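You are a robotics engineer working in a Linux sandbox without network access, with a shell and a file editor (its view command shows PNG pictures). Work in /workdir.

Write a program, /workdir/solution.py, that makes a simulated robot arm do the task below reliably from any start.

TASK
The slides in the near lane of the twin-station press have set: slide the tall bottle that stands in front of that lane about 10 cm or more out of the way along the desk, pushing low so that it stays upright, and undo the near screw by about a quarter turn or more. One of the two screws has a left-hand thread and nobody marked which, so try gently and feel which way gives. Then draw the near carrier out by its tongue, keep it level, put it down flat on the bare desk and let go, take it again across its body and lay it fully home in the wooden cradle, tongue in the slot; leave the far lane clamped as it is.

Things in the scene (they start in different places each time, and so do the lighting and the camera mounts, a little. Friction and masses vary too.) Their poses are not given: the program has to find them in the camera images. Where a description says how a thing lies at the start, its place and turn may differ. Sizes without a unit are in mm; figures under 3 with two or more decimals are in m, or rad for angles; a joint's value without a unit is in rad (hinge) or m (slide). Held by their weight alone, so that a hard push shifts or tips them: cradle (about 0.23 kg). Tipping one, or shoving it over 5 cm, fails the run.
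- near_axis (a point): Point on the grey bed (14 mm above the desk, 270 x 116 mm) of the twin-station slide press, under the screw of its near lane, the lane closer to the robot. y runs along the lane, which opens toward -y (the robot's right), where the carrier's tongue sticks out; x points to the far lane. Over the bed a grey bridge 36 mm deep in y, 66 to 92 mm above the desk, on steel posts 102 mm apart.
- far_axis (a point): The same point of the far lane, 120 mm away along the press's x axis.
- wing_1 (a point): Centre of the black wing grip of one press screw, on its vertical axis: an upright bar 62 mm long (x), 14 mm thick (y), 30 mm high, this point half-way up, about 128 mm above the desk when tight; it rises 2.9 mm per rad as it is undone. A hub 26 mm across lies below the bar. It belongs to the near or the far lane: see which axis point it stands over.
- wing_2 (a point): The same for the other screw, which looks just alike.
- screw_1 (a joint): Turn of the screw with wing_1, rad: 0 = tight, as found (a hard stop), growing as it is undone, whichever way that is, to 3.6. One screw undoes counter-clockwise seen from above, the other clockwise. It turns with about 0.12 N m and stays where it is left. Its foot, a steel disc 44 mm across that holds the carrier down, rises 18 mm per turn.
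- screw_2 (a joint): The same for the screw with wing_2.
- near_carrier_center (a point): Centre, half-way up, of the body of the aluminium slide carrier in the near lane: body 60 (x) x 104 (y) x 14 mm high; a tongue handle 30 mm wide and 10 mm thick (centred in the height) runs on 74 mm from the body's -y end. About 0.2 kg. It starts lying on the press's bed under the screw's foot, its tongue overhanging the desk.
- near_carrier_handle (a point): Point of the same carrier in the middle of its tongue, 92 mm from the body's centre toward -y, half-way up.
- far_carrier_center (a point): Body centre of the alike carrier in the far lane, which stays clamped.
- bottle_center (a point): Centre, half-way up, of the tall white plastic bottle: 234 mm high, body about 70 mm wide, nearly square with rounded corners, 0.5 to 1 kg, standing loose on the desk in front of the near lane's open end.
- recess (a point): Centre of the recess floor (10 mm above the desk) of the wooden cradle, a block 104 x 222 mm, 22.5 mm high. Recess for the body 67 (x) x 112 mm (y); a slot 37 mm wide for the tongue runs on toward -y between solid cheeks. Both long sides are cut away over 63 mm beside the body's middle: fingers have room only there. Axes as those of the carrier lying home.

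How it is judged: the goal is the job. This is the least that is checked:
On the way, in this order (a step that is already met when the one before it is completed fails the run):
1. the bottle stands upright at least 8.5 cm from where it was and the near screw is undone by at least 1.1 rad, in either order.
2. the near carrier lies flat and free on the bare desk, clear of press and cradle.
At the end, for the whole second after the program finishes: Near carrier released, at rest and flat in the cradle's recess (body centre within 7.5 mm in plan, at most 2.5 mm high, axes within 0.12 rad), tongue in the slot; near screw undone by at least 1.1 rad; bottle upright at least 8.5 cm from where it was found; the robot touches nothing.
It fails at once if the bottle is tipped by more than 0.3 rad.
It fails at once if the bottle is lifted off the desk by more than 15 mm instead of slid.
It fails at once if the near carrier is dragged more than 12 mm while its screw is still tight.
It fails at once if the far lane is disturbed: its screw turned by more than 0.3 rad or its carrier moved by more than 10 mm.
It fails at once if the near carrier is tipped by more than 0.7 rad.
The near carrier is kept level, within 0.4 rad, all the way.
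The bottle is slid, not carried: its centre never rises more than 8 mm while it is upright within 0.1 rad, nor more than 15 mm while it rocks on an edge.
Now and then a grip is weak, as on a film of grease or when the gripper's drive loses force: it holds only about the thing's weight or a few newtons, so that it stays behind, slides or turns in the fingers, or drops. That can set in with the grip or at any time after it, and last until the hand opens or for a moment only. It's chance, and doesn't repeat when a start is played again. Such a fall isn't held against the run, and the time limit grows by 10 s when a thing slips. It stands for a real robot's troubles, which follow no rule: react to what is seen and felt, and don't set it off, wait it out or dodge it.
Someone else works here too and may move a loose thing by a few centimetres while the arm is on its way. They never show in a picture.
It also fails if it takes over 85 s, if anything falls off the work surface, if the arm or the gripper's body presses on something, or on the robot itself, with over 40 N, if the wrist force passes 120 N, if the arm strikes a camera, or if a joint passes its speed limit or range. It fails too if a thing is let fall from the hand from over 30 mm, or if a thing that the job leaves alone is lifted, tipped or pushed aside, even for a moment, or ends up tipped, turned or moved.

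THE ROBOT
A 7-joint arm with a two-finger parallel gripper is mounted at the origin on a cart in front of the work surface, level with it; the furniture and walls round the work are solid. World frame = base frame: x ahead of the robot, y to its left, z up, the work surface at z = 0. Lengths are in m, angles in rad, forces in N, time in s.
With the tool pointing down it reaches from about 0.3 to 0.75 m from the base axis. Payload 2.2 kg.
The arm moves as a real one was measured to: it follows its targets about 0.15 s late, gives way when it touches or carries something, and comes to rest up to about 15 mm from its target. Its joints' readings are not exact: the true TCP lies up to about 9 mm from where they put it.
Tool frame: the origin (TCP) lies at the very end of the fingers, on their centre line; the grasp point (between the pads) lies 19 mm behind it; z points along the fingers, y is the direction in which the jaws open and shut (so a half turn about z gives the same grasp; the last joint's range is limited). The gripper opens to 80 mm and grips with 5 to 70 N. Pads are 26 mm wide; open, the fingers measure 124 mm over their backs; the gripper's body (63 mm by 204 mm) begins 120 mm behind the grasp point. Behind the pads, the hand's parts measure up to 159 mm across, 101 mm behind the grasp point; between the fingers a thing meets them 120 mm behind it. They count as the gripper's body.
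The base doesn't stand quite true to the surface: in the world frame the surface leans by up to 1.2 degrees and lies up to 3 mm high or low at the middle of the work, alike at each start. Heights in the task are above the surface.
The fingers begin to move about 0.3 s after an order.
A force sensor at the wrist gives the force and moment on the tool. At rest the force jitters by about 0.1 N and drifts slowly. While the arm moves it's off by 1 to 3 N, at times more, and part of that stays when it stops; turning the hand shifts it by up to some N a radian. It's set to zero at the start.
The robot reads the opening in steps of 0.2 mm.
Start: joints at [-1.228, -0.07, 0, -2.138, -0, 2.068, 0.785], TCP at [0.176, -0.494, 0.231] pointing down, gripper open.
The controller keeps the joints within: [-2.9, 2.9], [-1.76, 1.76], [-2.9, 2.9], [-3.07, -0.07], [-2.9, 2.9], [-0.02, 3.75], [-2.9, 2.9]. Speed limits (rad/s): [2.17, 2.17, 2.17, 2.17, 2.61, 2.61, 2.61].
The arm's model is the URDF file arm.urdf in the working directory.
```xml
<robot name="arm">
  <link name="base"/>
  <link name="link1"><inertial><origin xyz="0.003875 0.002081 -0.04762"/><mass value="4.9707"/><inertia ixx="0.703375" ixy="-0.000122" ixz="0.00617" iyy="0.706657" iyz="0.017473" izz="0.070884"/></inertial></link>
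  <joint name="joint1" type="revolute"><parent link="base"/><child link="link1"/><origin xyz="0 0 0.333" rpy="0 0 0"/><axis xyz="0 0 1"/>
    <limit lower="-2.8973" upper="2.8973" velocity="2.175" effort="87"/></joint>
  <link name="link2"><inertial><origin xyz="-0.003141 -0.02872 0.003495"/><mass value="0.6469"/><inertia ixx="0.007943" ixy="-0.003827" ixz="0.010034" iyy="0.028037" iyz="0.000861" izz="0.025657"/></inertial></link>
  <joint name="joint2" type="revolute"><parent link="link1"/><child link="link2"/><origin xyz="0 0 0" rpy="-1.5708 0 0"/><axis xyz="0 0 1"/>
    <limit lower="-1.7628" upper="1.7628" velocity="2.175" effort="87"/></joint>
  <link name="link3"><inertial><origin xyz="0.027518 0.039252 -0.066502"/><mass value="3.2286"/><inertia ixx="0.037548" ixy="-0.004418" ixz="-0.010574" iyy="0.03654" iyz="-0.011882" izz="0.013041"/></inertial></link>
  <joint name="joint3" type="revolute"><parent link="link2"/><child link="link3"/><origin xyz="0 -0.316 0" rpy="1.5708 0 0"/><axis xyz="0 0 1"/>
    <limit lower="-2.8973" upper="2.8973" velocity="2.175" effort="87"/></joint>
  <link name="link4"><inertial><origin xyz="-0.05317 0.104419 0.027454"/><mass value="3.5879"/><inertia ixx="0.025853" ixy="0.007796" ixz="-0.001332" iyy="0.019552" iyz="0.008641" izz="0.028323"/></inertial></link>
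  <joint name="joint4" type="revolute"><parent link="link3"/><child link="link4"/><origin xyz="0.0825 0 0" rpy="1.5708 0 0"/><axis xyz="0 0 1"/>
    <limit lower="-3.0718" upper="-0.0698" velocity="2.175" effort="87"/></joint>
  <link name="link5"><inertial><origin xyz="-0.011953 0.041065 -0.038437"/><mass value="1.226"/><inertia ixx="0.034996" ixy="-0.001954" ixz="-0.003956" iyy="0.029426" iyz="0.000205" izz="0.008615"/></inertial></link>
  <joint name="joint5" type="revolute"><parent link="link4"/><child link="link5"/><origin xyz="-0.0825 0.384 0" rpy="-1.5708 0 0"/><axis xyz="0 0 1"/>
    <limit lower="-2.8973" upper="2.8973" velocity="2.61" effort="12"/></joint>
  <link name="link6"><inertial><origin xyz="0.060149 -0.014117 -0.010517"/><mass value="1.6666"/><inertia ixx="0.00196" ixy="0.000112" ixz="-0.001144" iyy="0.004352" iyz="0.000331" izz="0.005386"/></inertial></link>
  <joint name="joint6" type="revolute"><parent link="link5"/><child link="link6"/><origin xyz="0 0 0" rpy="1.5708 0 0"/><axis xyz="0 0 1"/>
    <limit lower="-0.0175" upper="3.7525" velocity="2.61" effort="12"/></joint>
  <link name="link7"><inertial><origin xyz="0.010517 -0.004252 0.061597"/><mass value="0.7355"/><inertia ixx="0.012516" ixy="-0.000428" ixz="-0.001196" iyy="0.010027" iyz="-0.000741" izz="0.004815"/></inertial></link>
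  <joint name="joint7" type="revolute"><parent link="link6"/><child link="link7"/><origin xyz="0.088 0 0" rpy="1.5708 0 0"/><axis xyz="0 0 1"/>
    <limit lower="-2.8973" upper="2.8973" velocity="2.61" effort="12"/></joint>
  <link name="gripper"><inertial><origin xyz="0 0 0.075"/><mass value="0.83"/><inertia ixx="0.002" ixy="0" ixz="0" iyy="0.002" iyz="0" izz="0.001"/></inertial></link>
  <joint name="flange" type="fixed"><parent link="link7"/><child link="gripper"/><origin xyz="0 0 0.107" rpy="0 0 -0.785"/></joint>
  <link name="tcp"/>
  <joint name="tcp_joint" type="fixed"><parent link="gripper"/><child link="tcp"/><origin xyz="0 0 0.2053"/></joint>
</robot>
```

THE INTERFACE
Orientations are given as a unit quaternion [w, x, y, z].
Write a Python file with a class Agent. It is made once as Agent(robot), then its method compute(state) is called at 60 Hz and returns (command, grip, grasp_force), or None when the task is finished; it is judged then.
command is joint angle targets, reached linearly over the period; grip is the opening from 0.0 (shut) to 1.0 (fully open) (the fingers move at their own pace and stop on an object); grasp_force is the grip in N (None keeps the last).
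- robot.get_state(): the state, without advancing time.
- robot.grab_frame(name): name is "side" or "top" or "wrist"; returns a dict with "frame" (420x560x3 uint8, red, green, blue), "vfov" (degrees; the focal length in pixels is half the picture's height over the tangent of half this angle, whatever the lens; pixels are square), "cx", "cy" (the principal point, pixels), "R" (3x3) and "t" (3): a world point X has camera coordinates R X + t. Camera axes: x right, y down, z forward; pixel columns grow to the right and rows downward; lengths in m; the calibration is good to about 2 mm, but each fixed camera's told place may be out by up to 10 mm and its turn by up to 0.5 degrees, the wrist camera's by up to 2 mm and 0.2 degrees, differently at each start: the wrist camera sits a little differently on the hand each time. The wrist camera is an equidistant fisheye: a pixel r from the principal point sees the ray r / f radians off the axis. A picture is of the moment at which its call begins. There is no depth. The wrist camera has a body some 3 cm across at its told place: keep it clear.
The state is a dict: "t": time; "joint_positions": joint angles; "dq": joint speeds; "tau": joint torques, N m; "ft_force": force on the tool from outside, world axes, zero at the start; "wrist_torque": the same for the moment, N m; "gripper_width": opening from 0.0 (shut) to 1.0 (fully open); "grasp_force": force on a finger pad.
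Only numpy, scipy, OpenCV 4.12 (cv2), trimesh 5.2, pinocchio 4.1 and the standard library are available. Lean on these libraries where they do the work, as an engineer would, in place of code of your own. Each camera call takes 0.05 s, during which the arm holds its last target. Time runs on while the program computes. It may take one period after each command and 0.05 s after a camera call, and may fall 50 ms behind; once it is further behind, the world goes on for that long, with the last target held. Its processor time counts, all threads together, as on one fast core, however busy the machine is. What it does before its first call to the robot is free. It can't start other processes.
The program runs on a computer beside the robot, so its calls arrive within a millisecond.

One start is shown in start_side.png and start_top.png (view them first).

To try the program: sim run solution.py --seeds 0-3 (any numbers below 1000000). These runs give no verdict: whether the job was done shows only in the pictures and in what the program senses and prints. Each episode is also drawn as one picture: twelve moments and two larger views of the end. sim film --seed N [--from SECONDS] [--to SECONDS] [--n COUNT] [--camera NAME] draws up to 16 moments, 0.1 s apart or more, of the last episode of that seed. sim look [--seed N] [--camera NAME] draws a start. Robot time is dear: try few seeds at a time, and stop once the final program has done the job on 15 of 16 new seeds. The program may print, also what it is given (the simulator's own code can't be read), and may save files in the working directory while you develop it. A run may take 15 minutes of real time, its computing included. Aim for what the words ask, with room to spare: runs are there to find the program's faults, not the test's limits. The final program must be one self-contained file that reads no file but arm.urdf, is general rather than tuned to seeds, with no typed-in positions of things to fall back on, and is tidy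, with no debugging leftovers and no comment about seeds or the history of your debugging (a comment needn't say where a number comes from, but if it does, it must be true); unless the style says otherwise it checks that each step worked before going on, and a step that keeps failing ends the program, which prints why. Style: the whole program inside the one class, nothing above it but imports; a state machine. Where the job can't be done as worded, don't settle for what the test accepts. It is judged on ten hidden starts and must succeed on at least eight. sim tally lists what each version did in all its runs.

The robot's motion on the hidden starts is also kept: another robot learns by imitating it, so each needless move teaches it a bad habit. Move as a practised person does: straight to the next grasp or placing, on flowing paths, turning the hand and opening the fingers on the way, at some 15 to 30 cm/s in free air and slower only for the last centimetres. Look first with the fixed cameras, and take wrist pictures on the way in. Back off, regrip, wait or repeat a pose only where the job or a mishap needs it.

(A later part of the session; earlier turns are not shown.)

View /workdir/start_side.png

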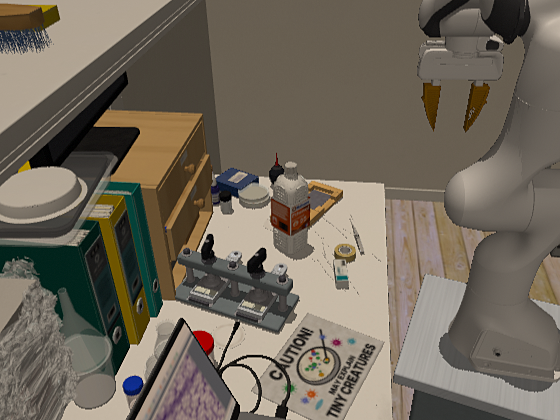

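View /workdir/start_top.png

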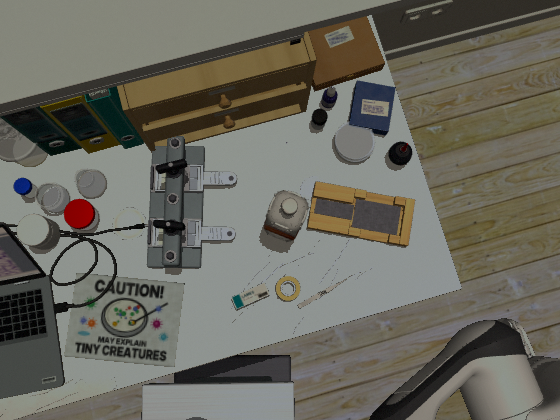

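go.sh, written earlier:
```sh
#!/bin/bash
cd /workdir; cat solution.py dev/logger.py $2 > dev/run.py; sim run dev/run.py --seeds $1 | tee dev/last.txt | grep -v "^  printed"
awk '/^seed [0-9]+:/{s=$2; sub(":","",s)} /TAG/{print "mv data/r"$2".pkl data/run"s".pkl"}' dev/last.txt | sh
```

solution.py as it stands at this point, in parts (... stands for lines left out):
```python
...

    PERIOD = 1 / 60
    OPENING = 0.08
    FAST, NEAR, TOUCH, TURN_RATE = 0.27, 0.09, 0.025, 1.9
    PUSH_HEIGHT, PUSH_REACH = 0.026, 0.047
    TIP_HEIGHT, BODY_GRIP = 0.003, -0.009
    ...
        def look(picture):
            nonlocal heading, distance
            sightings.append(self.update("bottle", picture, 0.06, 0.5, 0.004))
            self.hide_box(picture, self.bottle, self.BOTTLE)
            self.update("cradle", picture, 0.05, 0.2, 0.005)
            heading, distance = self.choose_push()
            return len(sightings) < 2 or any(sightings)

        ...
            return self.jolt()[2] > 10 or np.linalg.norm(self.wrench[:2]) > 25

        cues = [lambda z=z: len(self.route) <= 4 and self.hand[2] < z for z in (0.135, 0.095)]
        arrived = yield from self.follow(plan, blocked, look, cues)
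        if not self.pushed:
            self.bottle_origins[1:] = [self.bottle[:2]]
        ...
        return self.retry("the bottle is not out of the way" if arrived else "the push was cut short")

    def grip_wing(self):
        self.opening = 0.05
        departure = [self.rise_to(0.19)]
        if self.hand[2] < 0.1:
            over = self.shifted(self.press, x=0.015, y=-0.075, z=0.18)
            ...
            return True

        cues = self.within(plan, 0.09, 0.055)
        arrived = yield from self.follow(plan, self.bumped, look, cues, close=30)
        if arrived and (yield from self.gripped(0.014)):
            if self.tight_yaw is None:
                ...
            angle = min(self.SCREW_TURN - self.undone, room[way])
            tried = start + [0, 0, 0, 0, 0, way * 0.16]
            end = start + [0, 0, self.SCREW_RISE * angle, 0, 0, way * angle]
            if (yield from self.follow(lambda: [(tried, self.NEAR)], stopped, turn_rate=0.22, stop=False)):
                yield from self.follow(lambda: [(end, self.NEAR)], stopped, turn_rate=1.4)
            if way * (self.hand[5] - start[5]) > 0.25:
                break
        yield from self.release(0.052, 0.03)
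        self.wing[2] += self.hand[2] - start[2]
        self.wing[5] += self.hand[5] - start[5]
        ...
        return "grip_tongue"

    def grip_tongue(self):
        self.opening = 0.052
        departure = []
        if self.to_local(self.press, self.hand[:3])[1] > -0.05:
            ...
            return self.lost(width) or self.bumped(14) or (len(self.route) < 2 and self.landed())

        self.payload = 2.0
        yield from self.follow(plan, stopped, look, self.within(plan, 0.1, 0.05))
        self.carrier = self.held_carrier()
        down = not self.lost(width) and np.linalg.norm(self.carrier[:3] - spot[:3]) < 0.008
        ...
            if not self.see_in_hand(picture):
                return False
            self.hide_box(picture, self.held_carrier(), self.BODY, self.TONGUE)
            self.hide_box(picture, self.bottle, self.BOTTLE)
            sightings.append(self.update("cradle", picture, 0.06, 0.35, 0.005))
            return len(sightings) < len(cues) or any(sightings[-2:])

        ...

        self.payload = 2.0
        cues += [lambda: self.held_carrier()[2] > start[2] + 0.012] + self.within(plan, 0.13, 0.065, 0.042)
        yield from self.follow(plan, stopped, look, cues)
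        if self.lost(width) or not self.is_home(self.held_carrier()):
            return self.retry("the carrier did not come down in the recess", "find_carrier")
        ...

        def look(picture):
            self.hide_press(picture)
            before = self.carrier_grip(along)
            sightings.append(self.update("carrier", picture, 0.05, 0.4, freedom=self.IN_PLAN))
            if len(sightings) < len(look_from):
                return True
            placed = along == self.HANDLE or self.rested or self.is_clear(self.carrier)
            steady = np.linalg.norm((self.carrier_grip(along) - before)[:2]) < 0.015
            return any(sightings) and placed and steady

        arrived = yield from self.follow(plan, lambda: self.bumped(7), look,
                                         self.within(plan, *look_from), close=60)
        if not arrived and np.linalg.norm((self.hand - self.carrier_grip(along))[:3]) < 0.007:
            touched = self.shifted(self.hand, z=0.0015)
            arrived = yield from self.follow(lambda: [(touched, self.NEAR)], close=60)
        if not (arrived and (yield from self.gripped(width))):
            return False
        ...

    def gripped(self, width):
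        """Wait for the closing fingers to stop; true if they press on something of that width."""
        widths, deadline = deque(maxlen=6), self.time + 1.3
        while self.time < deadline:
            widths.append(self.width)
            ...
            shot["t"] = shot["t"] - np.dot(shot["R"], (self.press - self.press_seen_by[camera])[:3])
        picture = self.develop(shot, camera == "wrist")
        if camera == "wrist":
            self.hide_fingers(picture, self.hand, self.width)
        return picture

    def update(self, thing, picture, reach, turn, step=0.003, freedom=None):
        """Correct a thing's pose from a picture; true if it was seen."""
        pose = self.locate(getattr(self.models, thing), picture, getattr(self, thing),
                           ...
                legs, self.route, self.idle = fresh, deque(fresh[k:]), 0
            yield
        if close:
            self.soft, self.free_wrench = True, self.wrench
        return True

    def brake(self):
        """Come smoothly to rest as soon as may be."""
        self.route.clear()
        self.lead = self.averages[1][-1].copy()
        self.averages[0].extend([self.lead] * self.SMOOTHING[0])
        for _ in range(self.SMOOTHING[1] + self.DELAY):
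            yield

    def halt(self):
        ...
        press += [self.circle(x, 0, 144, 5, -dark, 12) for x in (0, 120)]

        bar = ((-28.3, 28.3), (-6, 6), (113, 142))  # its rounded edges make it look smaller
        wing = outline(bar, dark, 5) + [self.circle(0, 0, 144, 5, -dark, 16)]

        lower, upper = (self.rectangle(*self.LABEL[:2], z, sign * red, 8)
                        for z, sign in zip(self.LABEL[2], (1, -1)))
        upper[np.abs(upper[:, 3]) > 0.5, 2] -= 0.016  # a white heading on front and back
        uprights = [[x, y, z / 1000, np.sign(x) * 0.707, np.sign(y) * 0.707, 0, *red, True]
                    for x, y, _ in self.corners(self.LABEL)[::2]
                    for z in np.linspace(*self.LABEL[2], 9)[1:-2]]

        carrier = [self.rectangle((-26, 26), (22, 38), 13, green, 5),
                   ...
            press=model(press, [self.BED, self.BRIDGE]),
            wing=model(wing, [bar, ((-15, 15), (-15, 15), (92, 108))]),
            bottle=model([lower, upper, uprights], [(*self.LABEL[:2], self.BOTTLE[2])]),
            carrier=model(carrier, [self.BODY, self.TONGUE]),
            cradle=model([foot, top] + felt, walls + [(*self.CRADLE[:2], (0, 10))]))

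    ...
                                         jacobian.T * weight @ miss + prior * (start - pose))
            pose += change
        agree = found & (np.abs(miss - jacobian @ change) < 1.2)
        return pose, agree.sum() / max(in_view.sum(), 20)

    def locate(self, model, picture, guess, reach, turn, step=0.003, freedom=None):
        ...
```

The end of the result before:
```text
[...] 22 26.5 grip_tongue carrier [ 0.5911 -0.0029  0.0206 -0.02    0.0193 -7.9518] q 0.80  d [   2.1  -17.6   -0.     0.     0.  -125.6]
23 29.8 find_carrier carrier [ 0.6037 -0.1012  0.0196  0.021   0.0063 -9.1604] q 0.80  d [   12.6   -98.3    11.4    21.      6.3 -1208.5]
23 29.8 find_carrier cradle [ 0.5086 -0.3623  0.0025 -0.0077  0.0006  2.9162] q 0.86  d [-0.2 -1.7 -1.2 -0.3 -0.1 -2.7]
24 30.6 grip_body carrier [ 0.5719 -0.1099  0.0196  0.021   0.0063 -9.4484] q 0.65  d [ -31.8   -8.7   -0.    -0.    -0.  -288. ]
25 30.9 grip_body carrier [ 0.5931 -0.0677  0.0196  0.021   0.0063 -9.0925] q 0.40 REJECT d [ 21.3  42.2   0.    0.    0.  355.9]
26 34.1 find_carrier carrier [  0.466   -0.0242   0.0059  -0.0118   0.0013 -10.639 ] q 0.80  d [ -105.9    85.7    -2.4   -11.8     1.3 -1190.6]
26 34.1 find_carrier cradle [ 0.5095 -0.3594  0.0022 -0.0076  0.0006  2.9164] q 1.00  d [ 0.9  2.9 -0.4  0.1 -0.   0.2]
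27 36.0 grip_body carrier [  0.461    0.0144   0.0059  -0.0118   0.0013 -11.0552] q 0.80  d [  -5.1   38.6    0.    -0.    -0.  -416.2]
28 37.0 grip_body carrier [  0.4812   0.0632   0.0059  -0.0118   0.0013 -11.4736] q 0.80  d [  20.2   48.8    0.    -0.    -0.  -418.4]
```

```bash
cd /workdir/dev; OMP_NUM_THREADS=1 python an.py 0 0 17 >/dev/null
```

View /workdir/pics/b.png

View /workdir/pics/a.png

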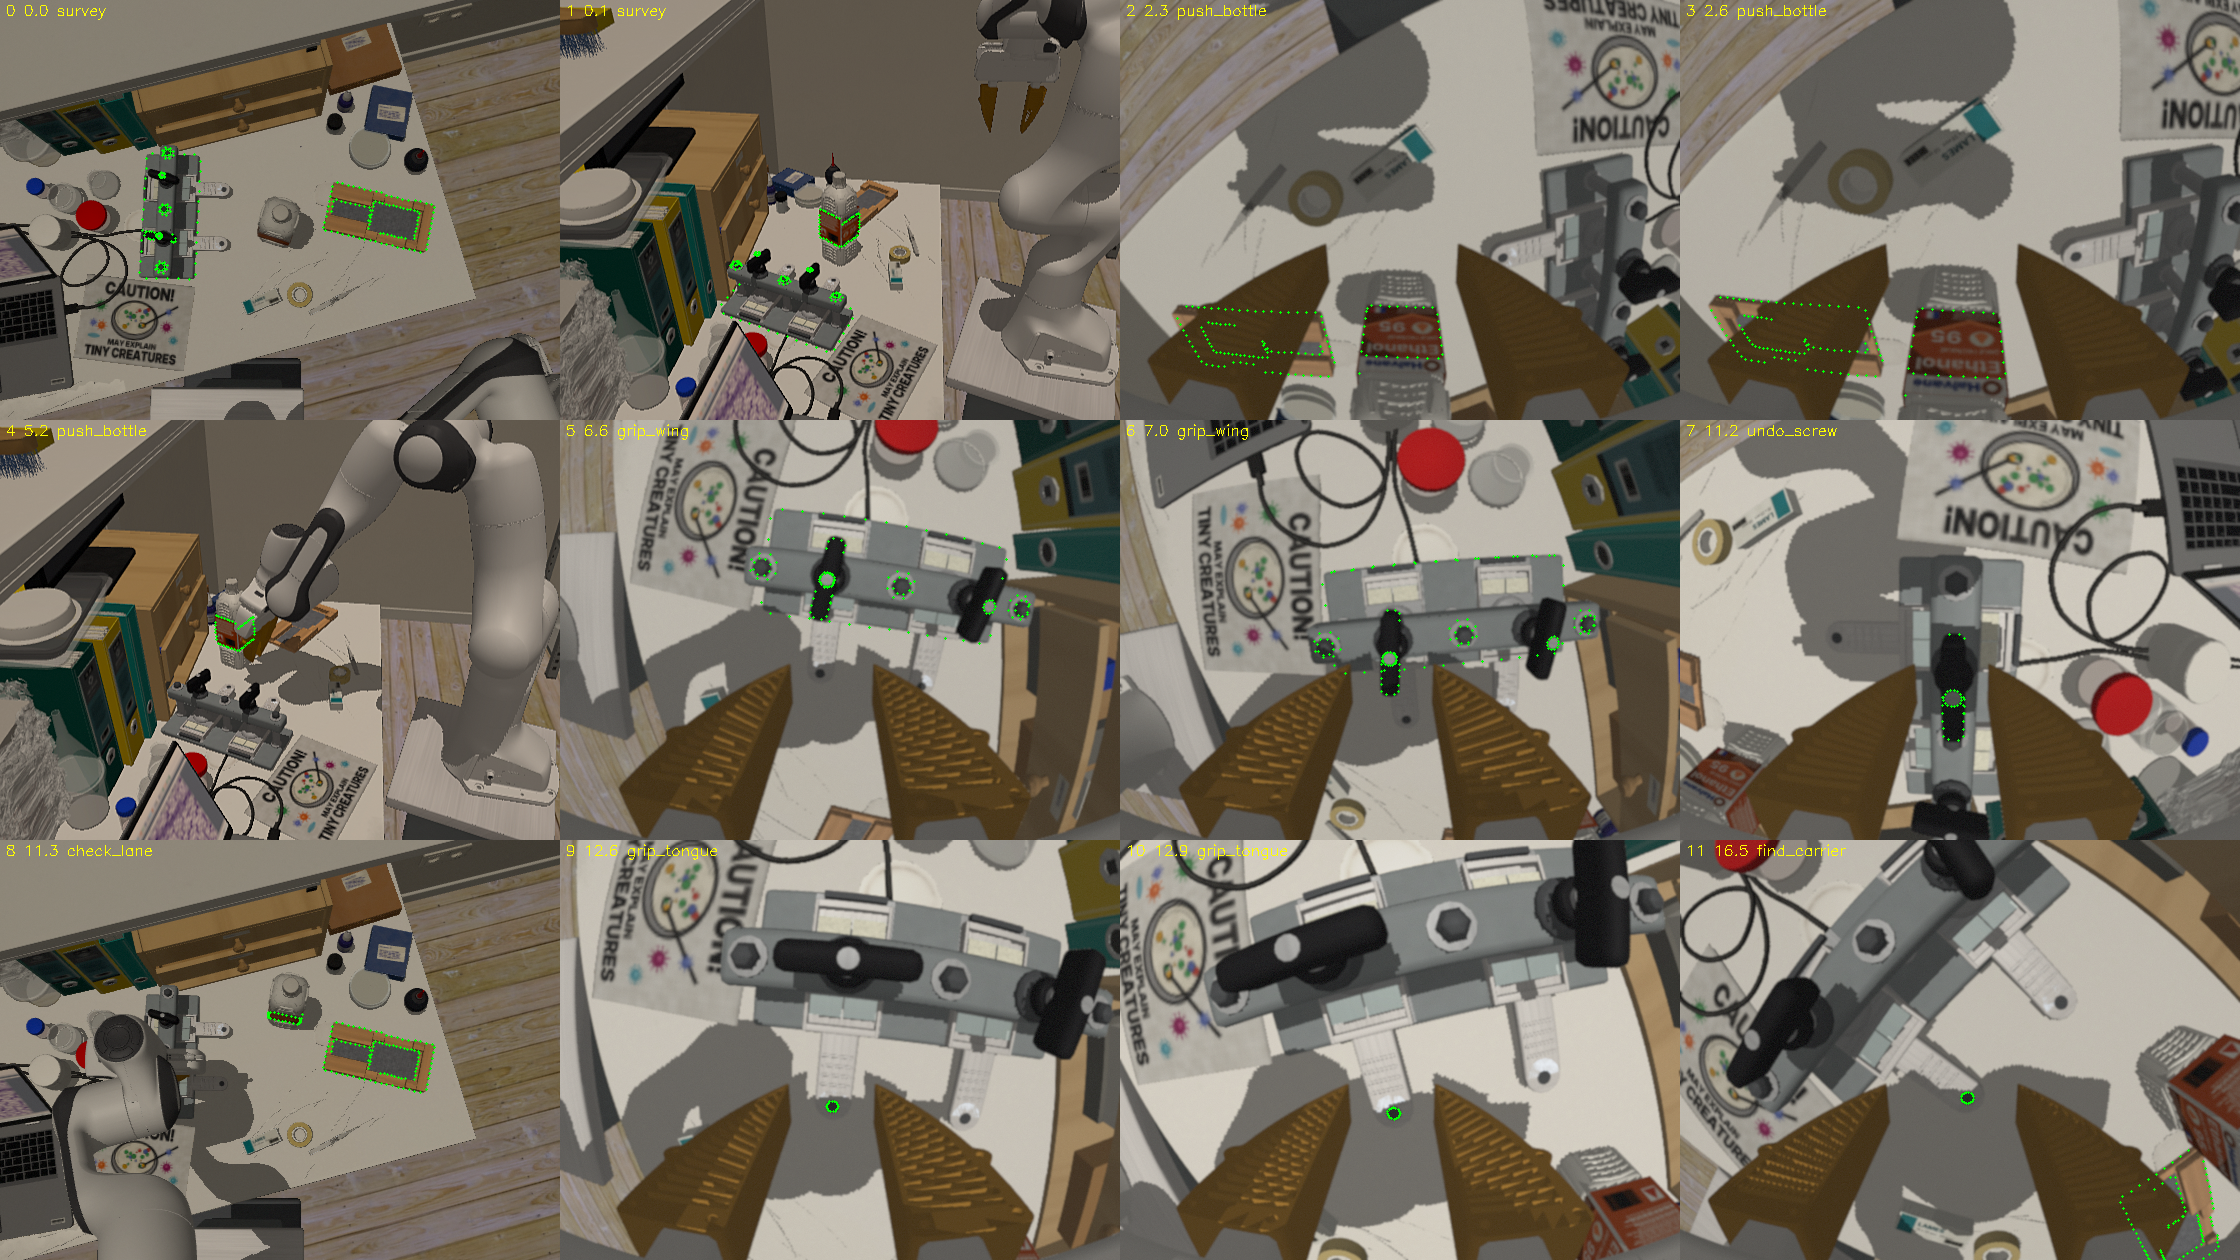

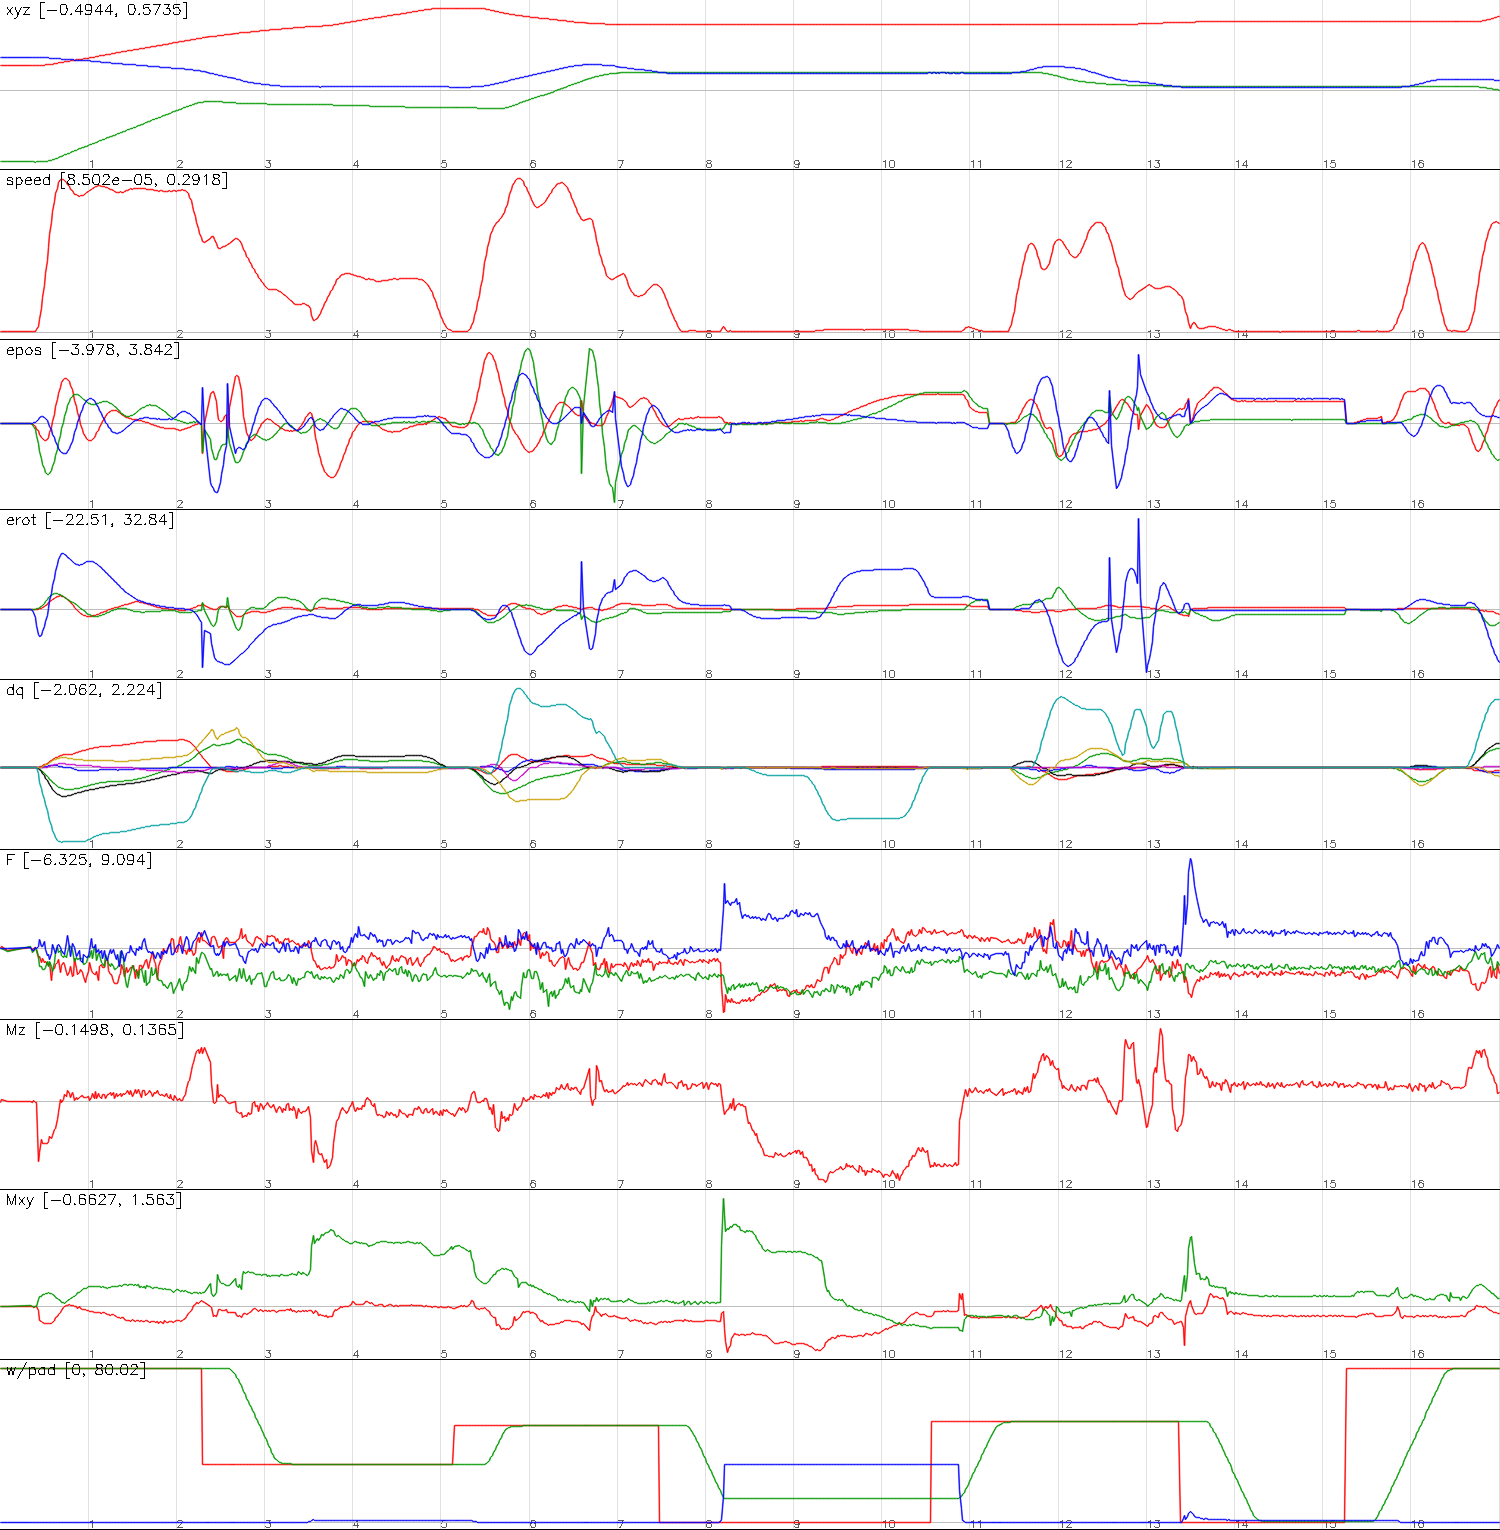

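```bash
cd /workdir/dev; cat > ed.py <<'E'
def edit(*pairs):
    t=open('/workdir/solution.py').read()
    for a,b in pairs:
        assert t.count(a)==1,(t.count(a),a); t=t.replace(a,b)
    open('/workdir/solution.py','w').write(t)
def method(name,new):
    t=open('/workdir/solution.py').read(); a=t.index('    def %s('%name)
    import re
    b=a+10+re.search(r'\n\n    (def |@|# ---)',t[a+10:]).start()
    open('/workdir/solution.py','w').write(t[:a]+new.strip('\n')+t[b:])
E
python - <<'E'
from ed import *
edit(("model(carrier, [self.BODY, self.TONGUE])","model(carrier, [(*self.BODY[:2], (0, 13)), self.TONGUE])"),
("""            self.hide_box(picture, self.bottle, self.BOTTLE)
            self.update("cradle", picture, 0.05, 0.2, 0.005)
""",""),
("self.follow(plan, blocked, look, cues)","self.follow(plan, blocked, look, cues, entry=-4, settle=20)"),
("""            self.hide_fingers(picture, self.hand, self.width)
""","""            self.hide_fingers(picture, self.hand, self.width)
        else:
            self.hide_box(picture, self.hand, self.PALM, self.FINGERS)
"""),
("    BED_TOP,","    FINGERS = ((-16, 16), (-60, 60), (0, 139))\n    BED_TOP,"),
("look, cues, close=30)","look, cues, fingers=(0.0, 30))"),
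("turn_rate=0.22, stop=False)","turn_rate=0.22, settle=0)"),
("stopped, turn_rate=1.4)","stopped, turn_rate=1.4,\n                                       fingers=(0.052, self.grip_force))"),
("self.release(0.052, 0.03)","self.release(0.052, 0.016)"),
("self.within(plan, *look_from), close=60)","self.within(plan, *look_from), fingers=(0.0, 60))"),
("self.NEAR)], close=60)","self.NEAR)], fingers=(0.0, 60))"),
("""            before = self.carrier_grip(along)
""",""),
("""            steady = np.linalg.norm((self.carrier_grip(along) - before)[:2]) < 0.015
            return any(sightings) and placed and steady""","            return any(sightings) and placed"),
("self.follow(plan, stopped, look, cues)","self.follow(plan, stopped, look, cues, entry=-3)"),
("self.within(plan, 0.1, 0.05))","self.within(plan, 0.1, 0.05), entry=-3)"),
("""        widths, deadline = deque""","""        self.soft, self.free_wrench = True, self.wrench
        widths, deadline = deque"""),
("        self.opening = 0.05\n","        self.opening = 0.044\n"),
("0.27, 0.09, 0.025, 1.9","0.27, 0.09, 0.025, 1.8"),
("max(in_view.sum(), 20)","max(in_view.sum(), 40)"),
("sign * red, 8)","sign * red, 5)"),("np.linspace(*self.LABEL[2], 9)[1:-2]","np.linspace(*self.LABEL[2], 13)[1:-3]"),("outline(bar, dark, 5)","outline(bar, dark, 3)"),
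)
method('follow','''
    def follow(self, plan, guard=None, look=None, cues=(), entry=-2, fingers=None,
               turn_rate=TURN_RATE, settle=sum(SMOOTHING)):
        """Move through the (pose, speed) legs that plan() gives; true if the end was reached.

        At each cue a wrist picture goes to look() and the route is planned afresh; after a large
        change the hand comes in again by the leg with index entry. The arm halts if guard() is
        true or look() is false. fingers, an (opening, force), is ordered so that they start as
        the hand arrives. The next move may begin settle periods after the lead point has arrived.
        """
        legs, cues = plan(), deque(cues)
        self.route, self.idle, self.turn_rate = deque(legs), 0, turn_rate
        while self.route or self.idle < settle:
            if guard and guard():
                self.halt()
                return False
            if fingers and self.idle > 4:
                self.opening, self.grip_force = fingers
            if cues and cues[0]():
                cues.popleft()
                if not look((yield from self.shoot("wrist"))):
                    self.brake()
                    while self.idle < self.SMOOTHING[1] + self.DELAY:
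                        yield
                    return False
                fresh, k = plan(), -max(len(self.route), 1)
                change = fresh[k][0] - legs[k][0]
                if np.linalg.norm(change[:3]) < 0.01 and np.linalg.norm(change[3:]) < 0.06:
                    self.lead = self.lead + change
                elif k > entry:
                    self.brake()
                    k = entry
                legs, self.route, self.idle = fresh, deque(fresh[k:]), 0
            yield
        return True
''')
method('brake','''
    def brake(self):
        """Drop the route and call the lead point back, so that the arm soon comes smoothly to rest."""
        self.route.clear()
        self.lead, self.idle = self.averages[1][-1], 0
        self.averages[0].extend([self.lead] * self.SMOOTHING[0])
''')
E
cat > t3.py <<'E'
from tv import *
L,S,F=pickle.load(open('/workdir/data/run0.pkl','rb'))
for k,n,g0,p,q,ok,mask in F:
    if k>11: break
    pic=A.develop(S[k],S[k]['fisheye']); pic.log[np.unpackbits(mask).reshape(420,560)>0]=np.nan
    if n=='carrier': loc(n,pic,[.459,.13,.014,0,0,-.026],.05,.4,fr=A.IN_PLAN)
    if k==4: A.hide_box(pic,S[k]['hand'],A.PALM,A.FINGERS); loc(n,pic,g0,.08,1.57,.005)
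E
OMP_NUM_THREADS=1 python t3.py && ./go.sh 0 && OMP_NUM_THREADS=1 python an.py 0 10 99
```

View /workdir/pics/b.png

View /workdir/pics/a.png

```text
  bottle   [ 0.6228 -0.1097  0.0029  0.     -0.0003 -0.7232] q 0.48  7+2 ms
  carrier  [ 0.4596  0.1247  0.014   0.     -0.     -0.0119] q 0.73  6+3 ms
  carrier  [ 0.4597  0.1247  0.014   0.     -0.     -0.02  ] q 0.40  6+3 ms
  carrier  [ 0.4589  0.1189  0.014   0.     -0.      0.1037] q 0.62  6+2 ms
seed 0: ran (36.13 s, 0.27 s of it while the program computed)
  peaks (forces smoothed over 0.04 s; joint_speed as a share of its limit): {'wrist_N': 10.24, 'joint_speed': 0.81}
    20.6 s: lay_in_cradle: the carrier did not come down in the recess; trying again
    24.2 s: grip_body: no firm grip on the carrier's body; trying again
    27.7 s: grip_body: no firm grip on the carrier's body; trying again
    31.3 s: grip_body: no firm grip on the carrier's body; trying again
    34.8 s: giving up, grip_body keeps failing: no firm grip on the carrier's body
    TAG 88604920 survey@0.0 push_bottle@0.1 grip_wing@5.0 undo_screw@8.1 check_lane@10.6 grip_tongue@10.6 draw_out@13.3 grip_body@16.0 lay_in_cradle@17.9 find_carrier@20.6 grip_body@21.8 find_carrier@24.2 grip_body@25.4 find_carrier@27.7 grip_body@28.9 find_carrier@31.3 grip_body@32.4 failed@34.8
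    undone 1.71 way 1 bottle [0.127, 0.127] [ 0.618 -0.129] lane [ 0.163 -0.253] home [  3.9   0.5  23.3  79.5 -18.2   2. ]
seed 0 drawn, picture: /workdir/pics/film_15_0.png
1 run
q range [-0.574  -0.1625 -0.1414 -2.6083 -0.1687  2.241  -2.0954] [ 0.2507  0.4773  0.0337 -1.9443  0.0964  2.7196  2.2005]
gaps []
7 10.6 undo_screw wing [ 0.4607  0.1298  0.0032  0.004  -0.0034  3.1461] q 0.92  d [ 0.4  2.4  0.   0.  -0.   2.6]
8 10.6 check_lane cradle [ 0.509  -0.3575 -0.      0.      0.      2.9137] q 1.00  d [ 0.8 -2.7 -0.   0.   0.  -0. ]
8 10.6 check_lane bottle [ 0.6175 -0.1289  0.0025 -0.0005 -0.0014 -0.2337] q 0.81  d [  1.1 -14.2  -0.   -0.    0.  -64.4]
9 11.9 grip_tongue carrier [ 0.4597  0.1248  0.014   0.      0.     -0.0117] q 0.73  d [ 0.6 -5.4  0.   0.  -0.  14.9]
10 12.3 grip_tongue carrier [ 0.4596  0.1248  0.014   0.      0.     -0.0153] q 0.42 REJECT d [-0.1 -0.  -0.   0.  -0.  -3.6]
11 14.0 draw_out carrier [ 0.4592  0.0814  0.0098  0.0009 -0.0009 -0.0035] q 0.80  d [-0.7  0.2 -5.   1.2  0.1  7.4]
12 14.6 draw_out carrier [ 0.4582  0.0273  0.0162  0.003  -0.0017 -0.0674] q 0.75  d [ 0.1  0.3  1.1  2.  -0.3 -1.1]
13 16.6 grip_body carrier [ 0.4596 -0.0118 -0.0016  0.004  -0.0034 -0.1173] q 0.72  d [ 1.2  0.4  0.  -0.   0.   2.5]
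14 16.9 grip_body carrier [ 0.4598 -0.0128 -0.0016  0.004  -0.0034 -0.1168] q 0.68  d [ 0.2 -1.   0.   0.  -0.   0.4]
15 18.3 lay_in_cradle carrier [ 0.4621 -0.0087  0.0179  0.0053 -0.0054 -0.1157] q 0.84  d [ 1.3  4.1  5.2  2.3 -0.4  0. ]
15 18.3 lay_in_cradle cradle [ 0.459  -0.2975 -0.      0.      0.      3.2637] q 0.00 REJECT d [-50.  60.   0.   0.   0. 350.]
16 19.6 lay_in_cradle carrier [ 0.4743 -0.2501  0.05   -0.0065 -0.0049 -2.3863] q 0.82  d [-0.3 -1.   1.3 -3.2 -3.3 -5.9]
16 19.6 lay_in_cradle cradle [ 0.5077 -0.3602  0.0044 -0.0026 -0.0006  2.9226] q 0.97  d [-1.2 -2.7  4.4 -2.6 -0.6  9. ]
17 19.9 lay_in_cradle carrier [ 0.495  -0.3231  0.0508 -0.0103 -0.0004 -3.0366] q 0.80  d [ 0.1 -0.1  0.3 -4.1 -0.8  0.4]
17 19.9 lay_in_cradle cradle [ 0.5079 -0.3593  0.0036 -0.0055 -0.0006  2.9208] q 0.95  d [ 0.1  0.9 -0.7 -2.9  0.  -1.8]
18 20.2 lay_in_cradle carrier [ 0.5059 -0.3578  0.0448 -0.0101  0.0063 -3.3348] q 0.87  d [-0.3 -0.3  0.9 -5.1  0.8 -1.9]
18 20.2 lay_in_cradle cradle [ 0.5077 -0.3591  0.0027 -0.0105  0.0003  2.9224] q 0.72  d [-0.1  0.2 -1.  -5.   0.9  1.6]
19 21.8 find_carrier carrier [ 0.5065 -0.3623  0.0313 -0.1231 -0.0089 -3.3559] q 0.88  d [  -0.8   -3.4   22.9 -123.1   -8.9  -11.1]
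19 21.8 find_carrier cradle [ 0.5081 -0.3593  0.002  -0.0135  0.0002  2.9218] q 0.93  d [ 0.3 -0.2 -0.7 -2.9 -0.1 -0.7]
20 21.8 grip_body carrier [ 0.5064 -0.3622  0.0313 -0.1231 -0.0089 -3.356 ] q 0.87  d [-0.   0.1 -0.  -0.   0.  -0.1]
21 22.2 grip_body carrier [ 0.5062 -0.3604  0.0313 -0.1231 -0.0089 -3.3605] q 0.79  d [-0.2  1.9 -0.  -0.   0.  -4.5]
22 25.4 find_carrier carrier [ 0.5085 -0.3598  0.0284 -0.108   0.0303 -3.3441] q 0.81  d [   2.3    0.5   20.  -108.    30.3   16.4]
22 25.4 find_carrier cradle [ 0.5088 -0.3588  0.0021 -0.0151 -0.0003  2.9239] q 0.93  d [ 0.8  0.5  0.1 -1.7 -0.4  2.1]
23 25.4 grip_body carrier [ 0.5091 -0.36    0.0284 -0.108   0.0303 -3.3392] q 0.76  d [ 0.5 -0.1 -0.  -0.   0.   4.9]
24 25.8 grip_body carrier [ 0.5074 -0.3594  0.0284 -0.108   0.0303 -3.3538] q 0.81  d [ -1.7   0.6  -0.   -0.   -0.  -14.6]
25 28.9 find_carrier carrier [ 0.485  -0.3533  0.0297 -0.1208  0.0092 -3.4176] q 0.92  d [ -22.4    6.1   21.3 -120.8    9.2  -63.8]
25 28.9 find_carrier cradle [ 0.4884 -0.3531  0.0019 -0.0161 -0.0008  2.8669] q 0.95  d [-20.4   5.7  -0.3  -1.   -0.5 -57.1]
26 28.9 grip_body carrier [ 0.4849 -0.3533  0.0297 -0.1208  0.0092 -3.4176] q 0.92  d [-0.1 -0.  -0.  -0.   0.  -0. ]
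27 29.3 grip_body carrier [ 0.4835 -0.3523  0.0297 -0.1208  0.0092 -3.4299] q 0.82  d [ -1.4   1.   -0.   -0.    0.  -12.3]
28 32.4 find_carrier carrier [ 0.4847 -0.3516  0.0254 -0.0885  0.0378 -3.4208] q 0.84  d [  1.2   0.7  17.  -88.5  37.8   9.1]
28 32.4 find_carrier cradle [ 0.4891 -0.3529  0.0021 -0.0169 -0.0012  2.8673] q 0.91  d [ 0.7  0.2  0.3 -0.7 -0.5  0.5]
29 32.5 grip_body carrier [ 0.4841 -0.3515  0.0254 -0.0885  0.0378 -3.4251] q 0.84  d [-0.6  0.1  0.   0.  -0.  -4.3]
30 32.8 grip_body carrier [ 0.4852 -0.3519  0.0254 -0.0885  0.0378 -3.4143] q 0.81  d [ 1.1 -0.5  0.   0.  -0.  10.8]
```

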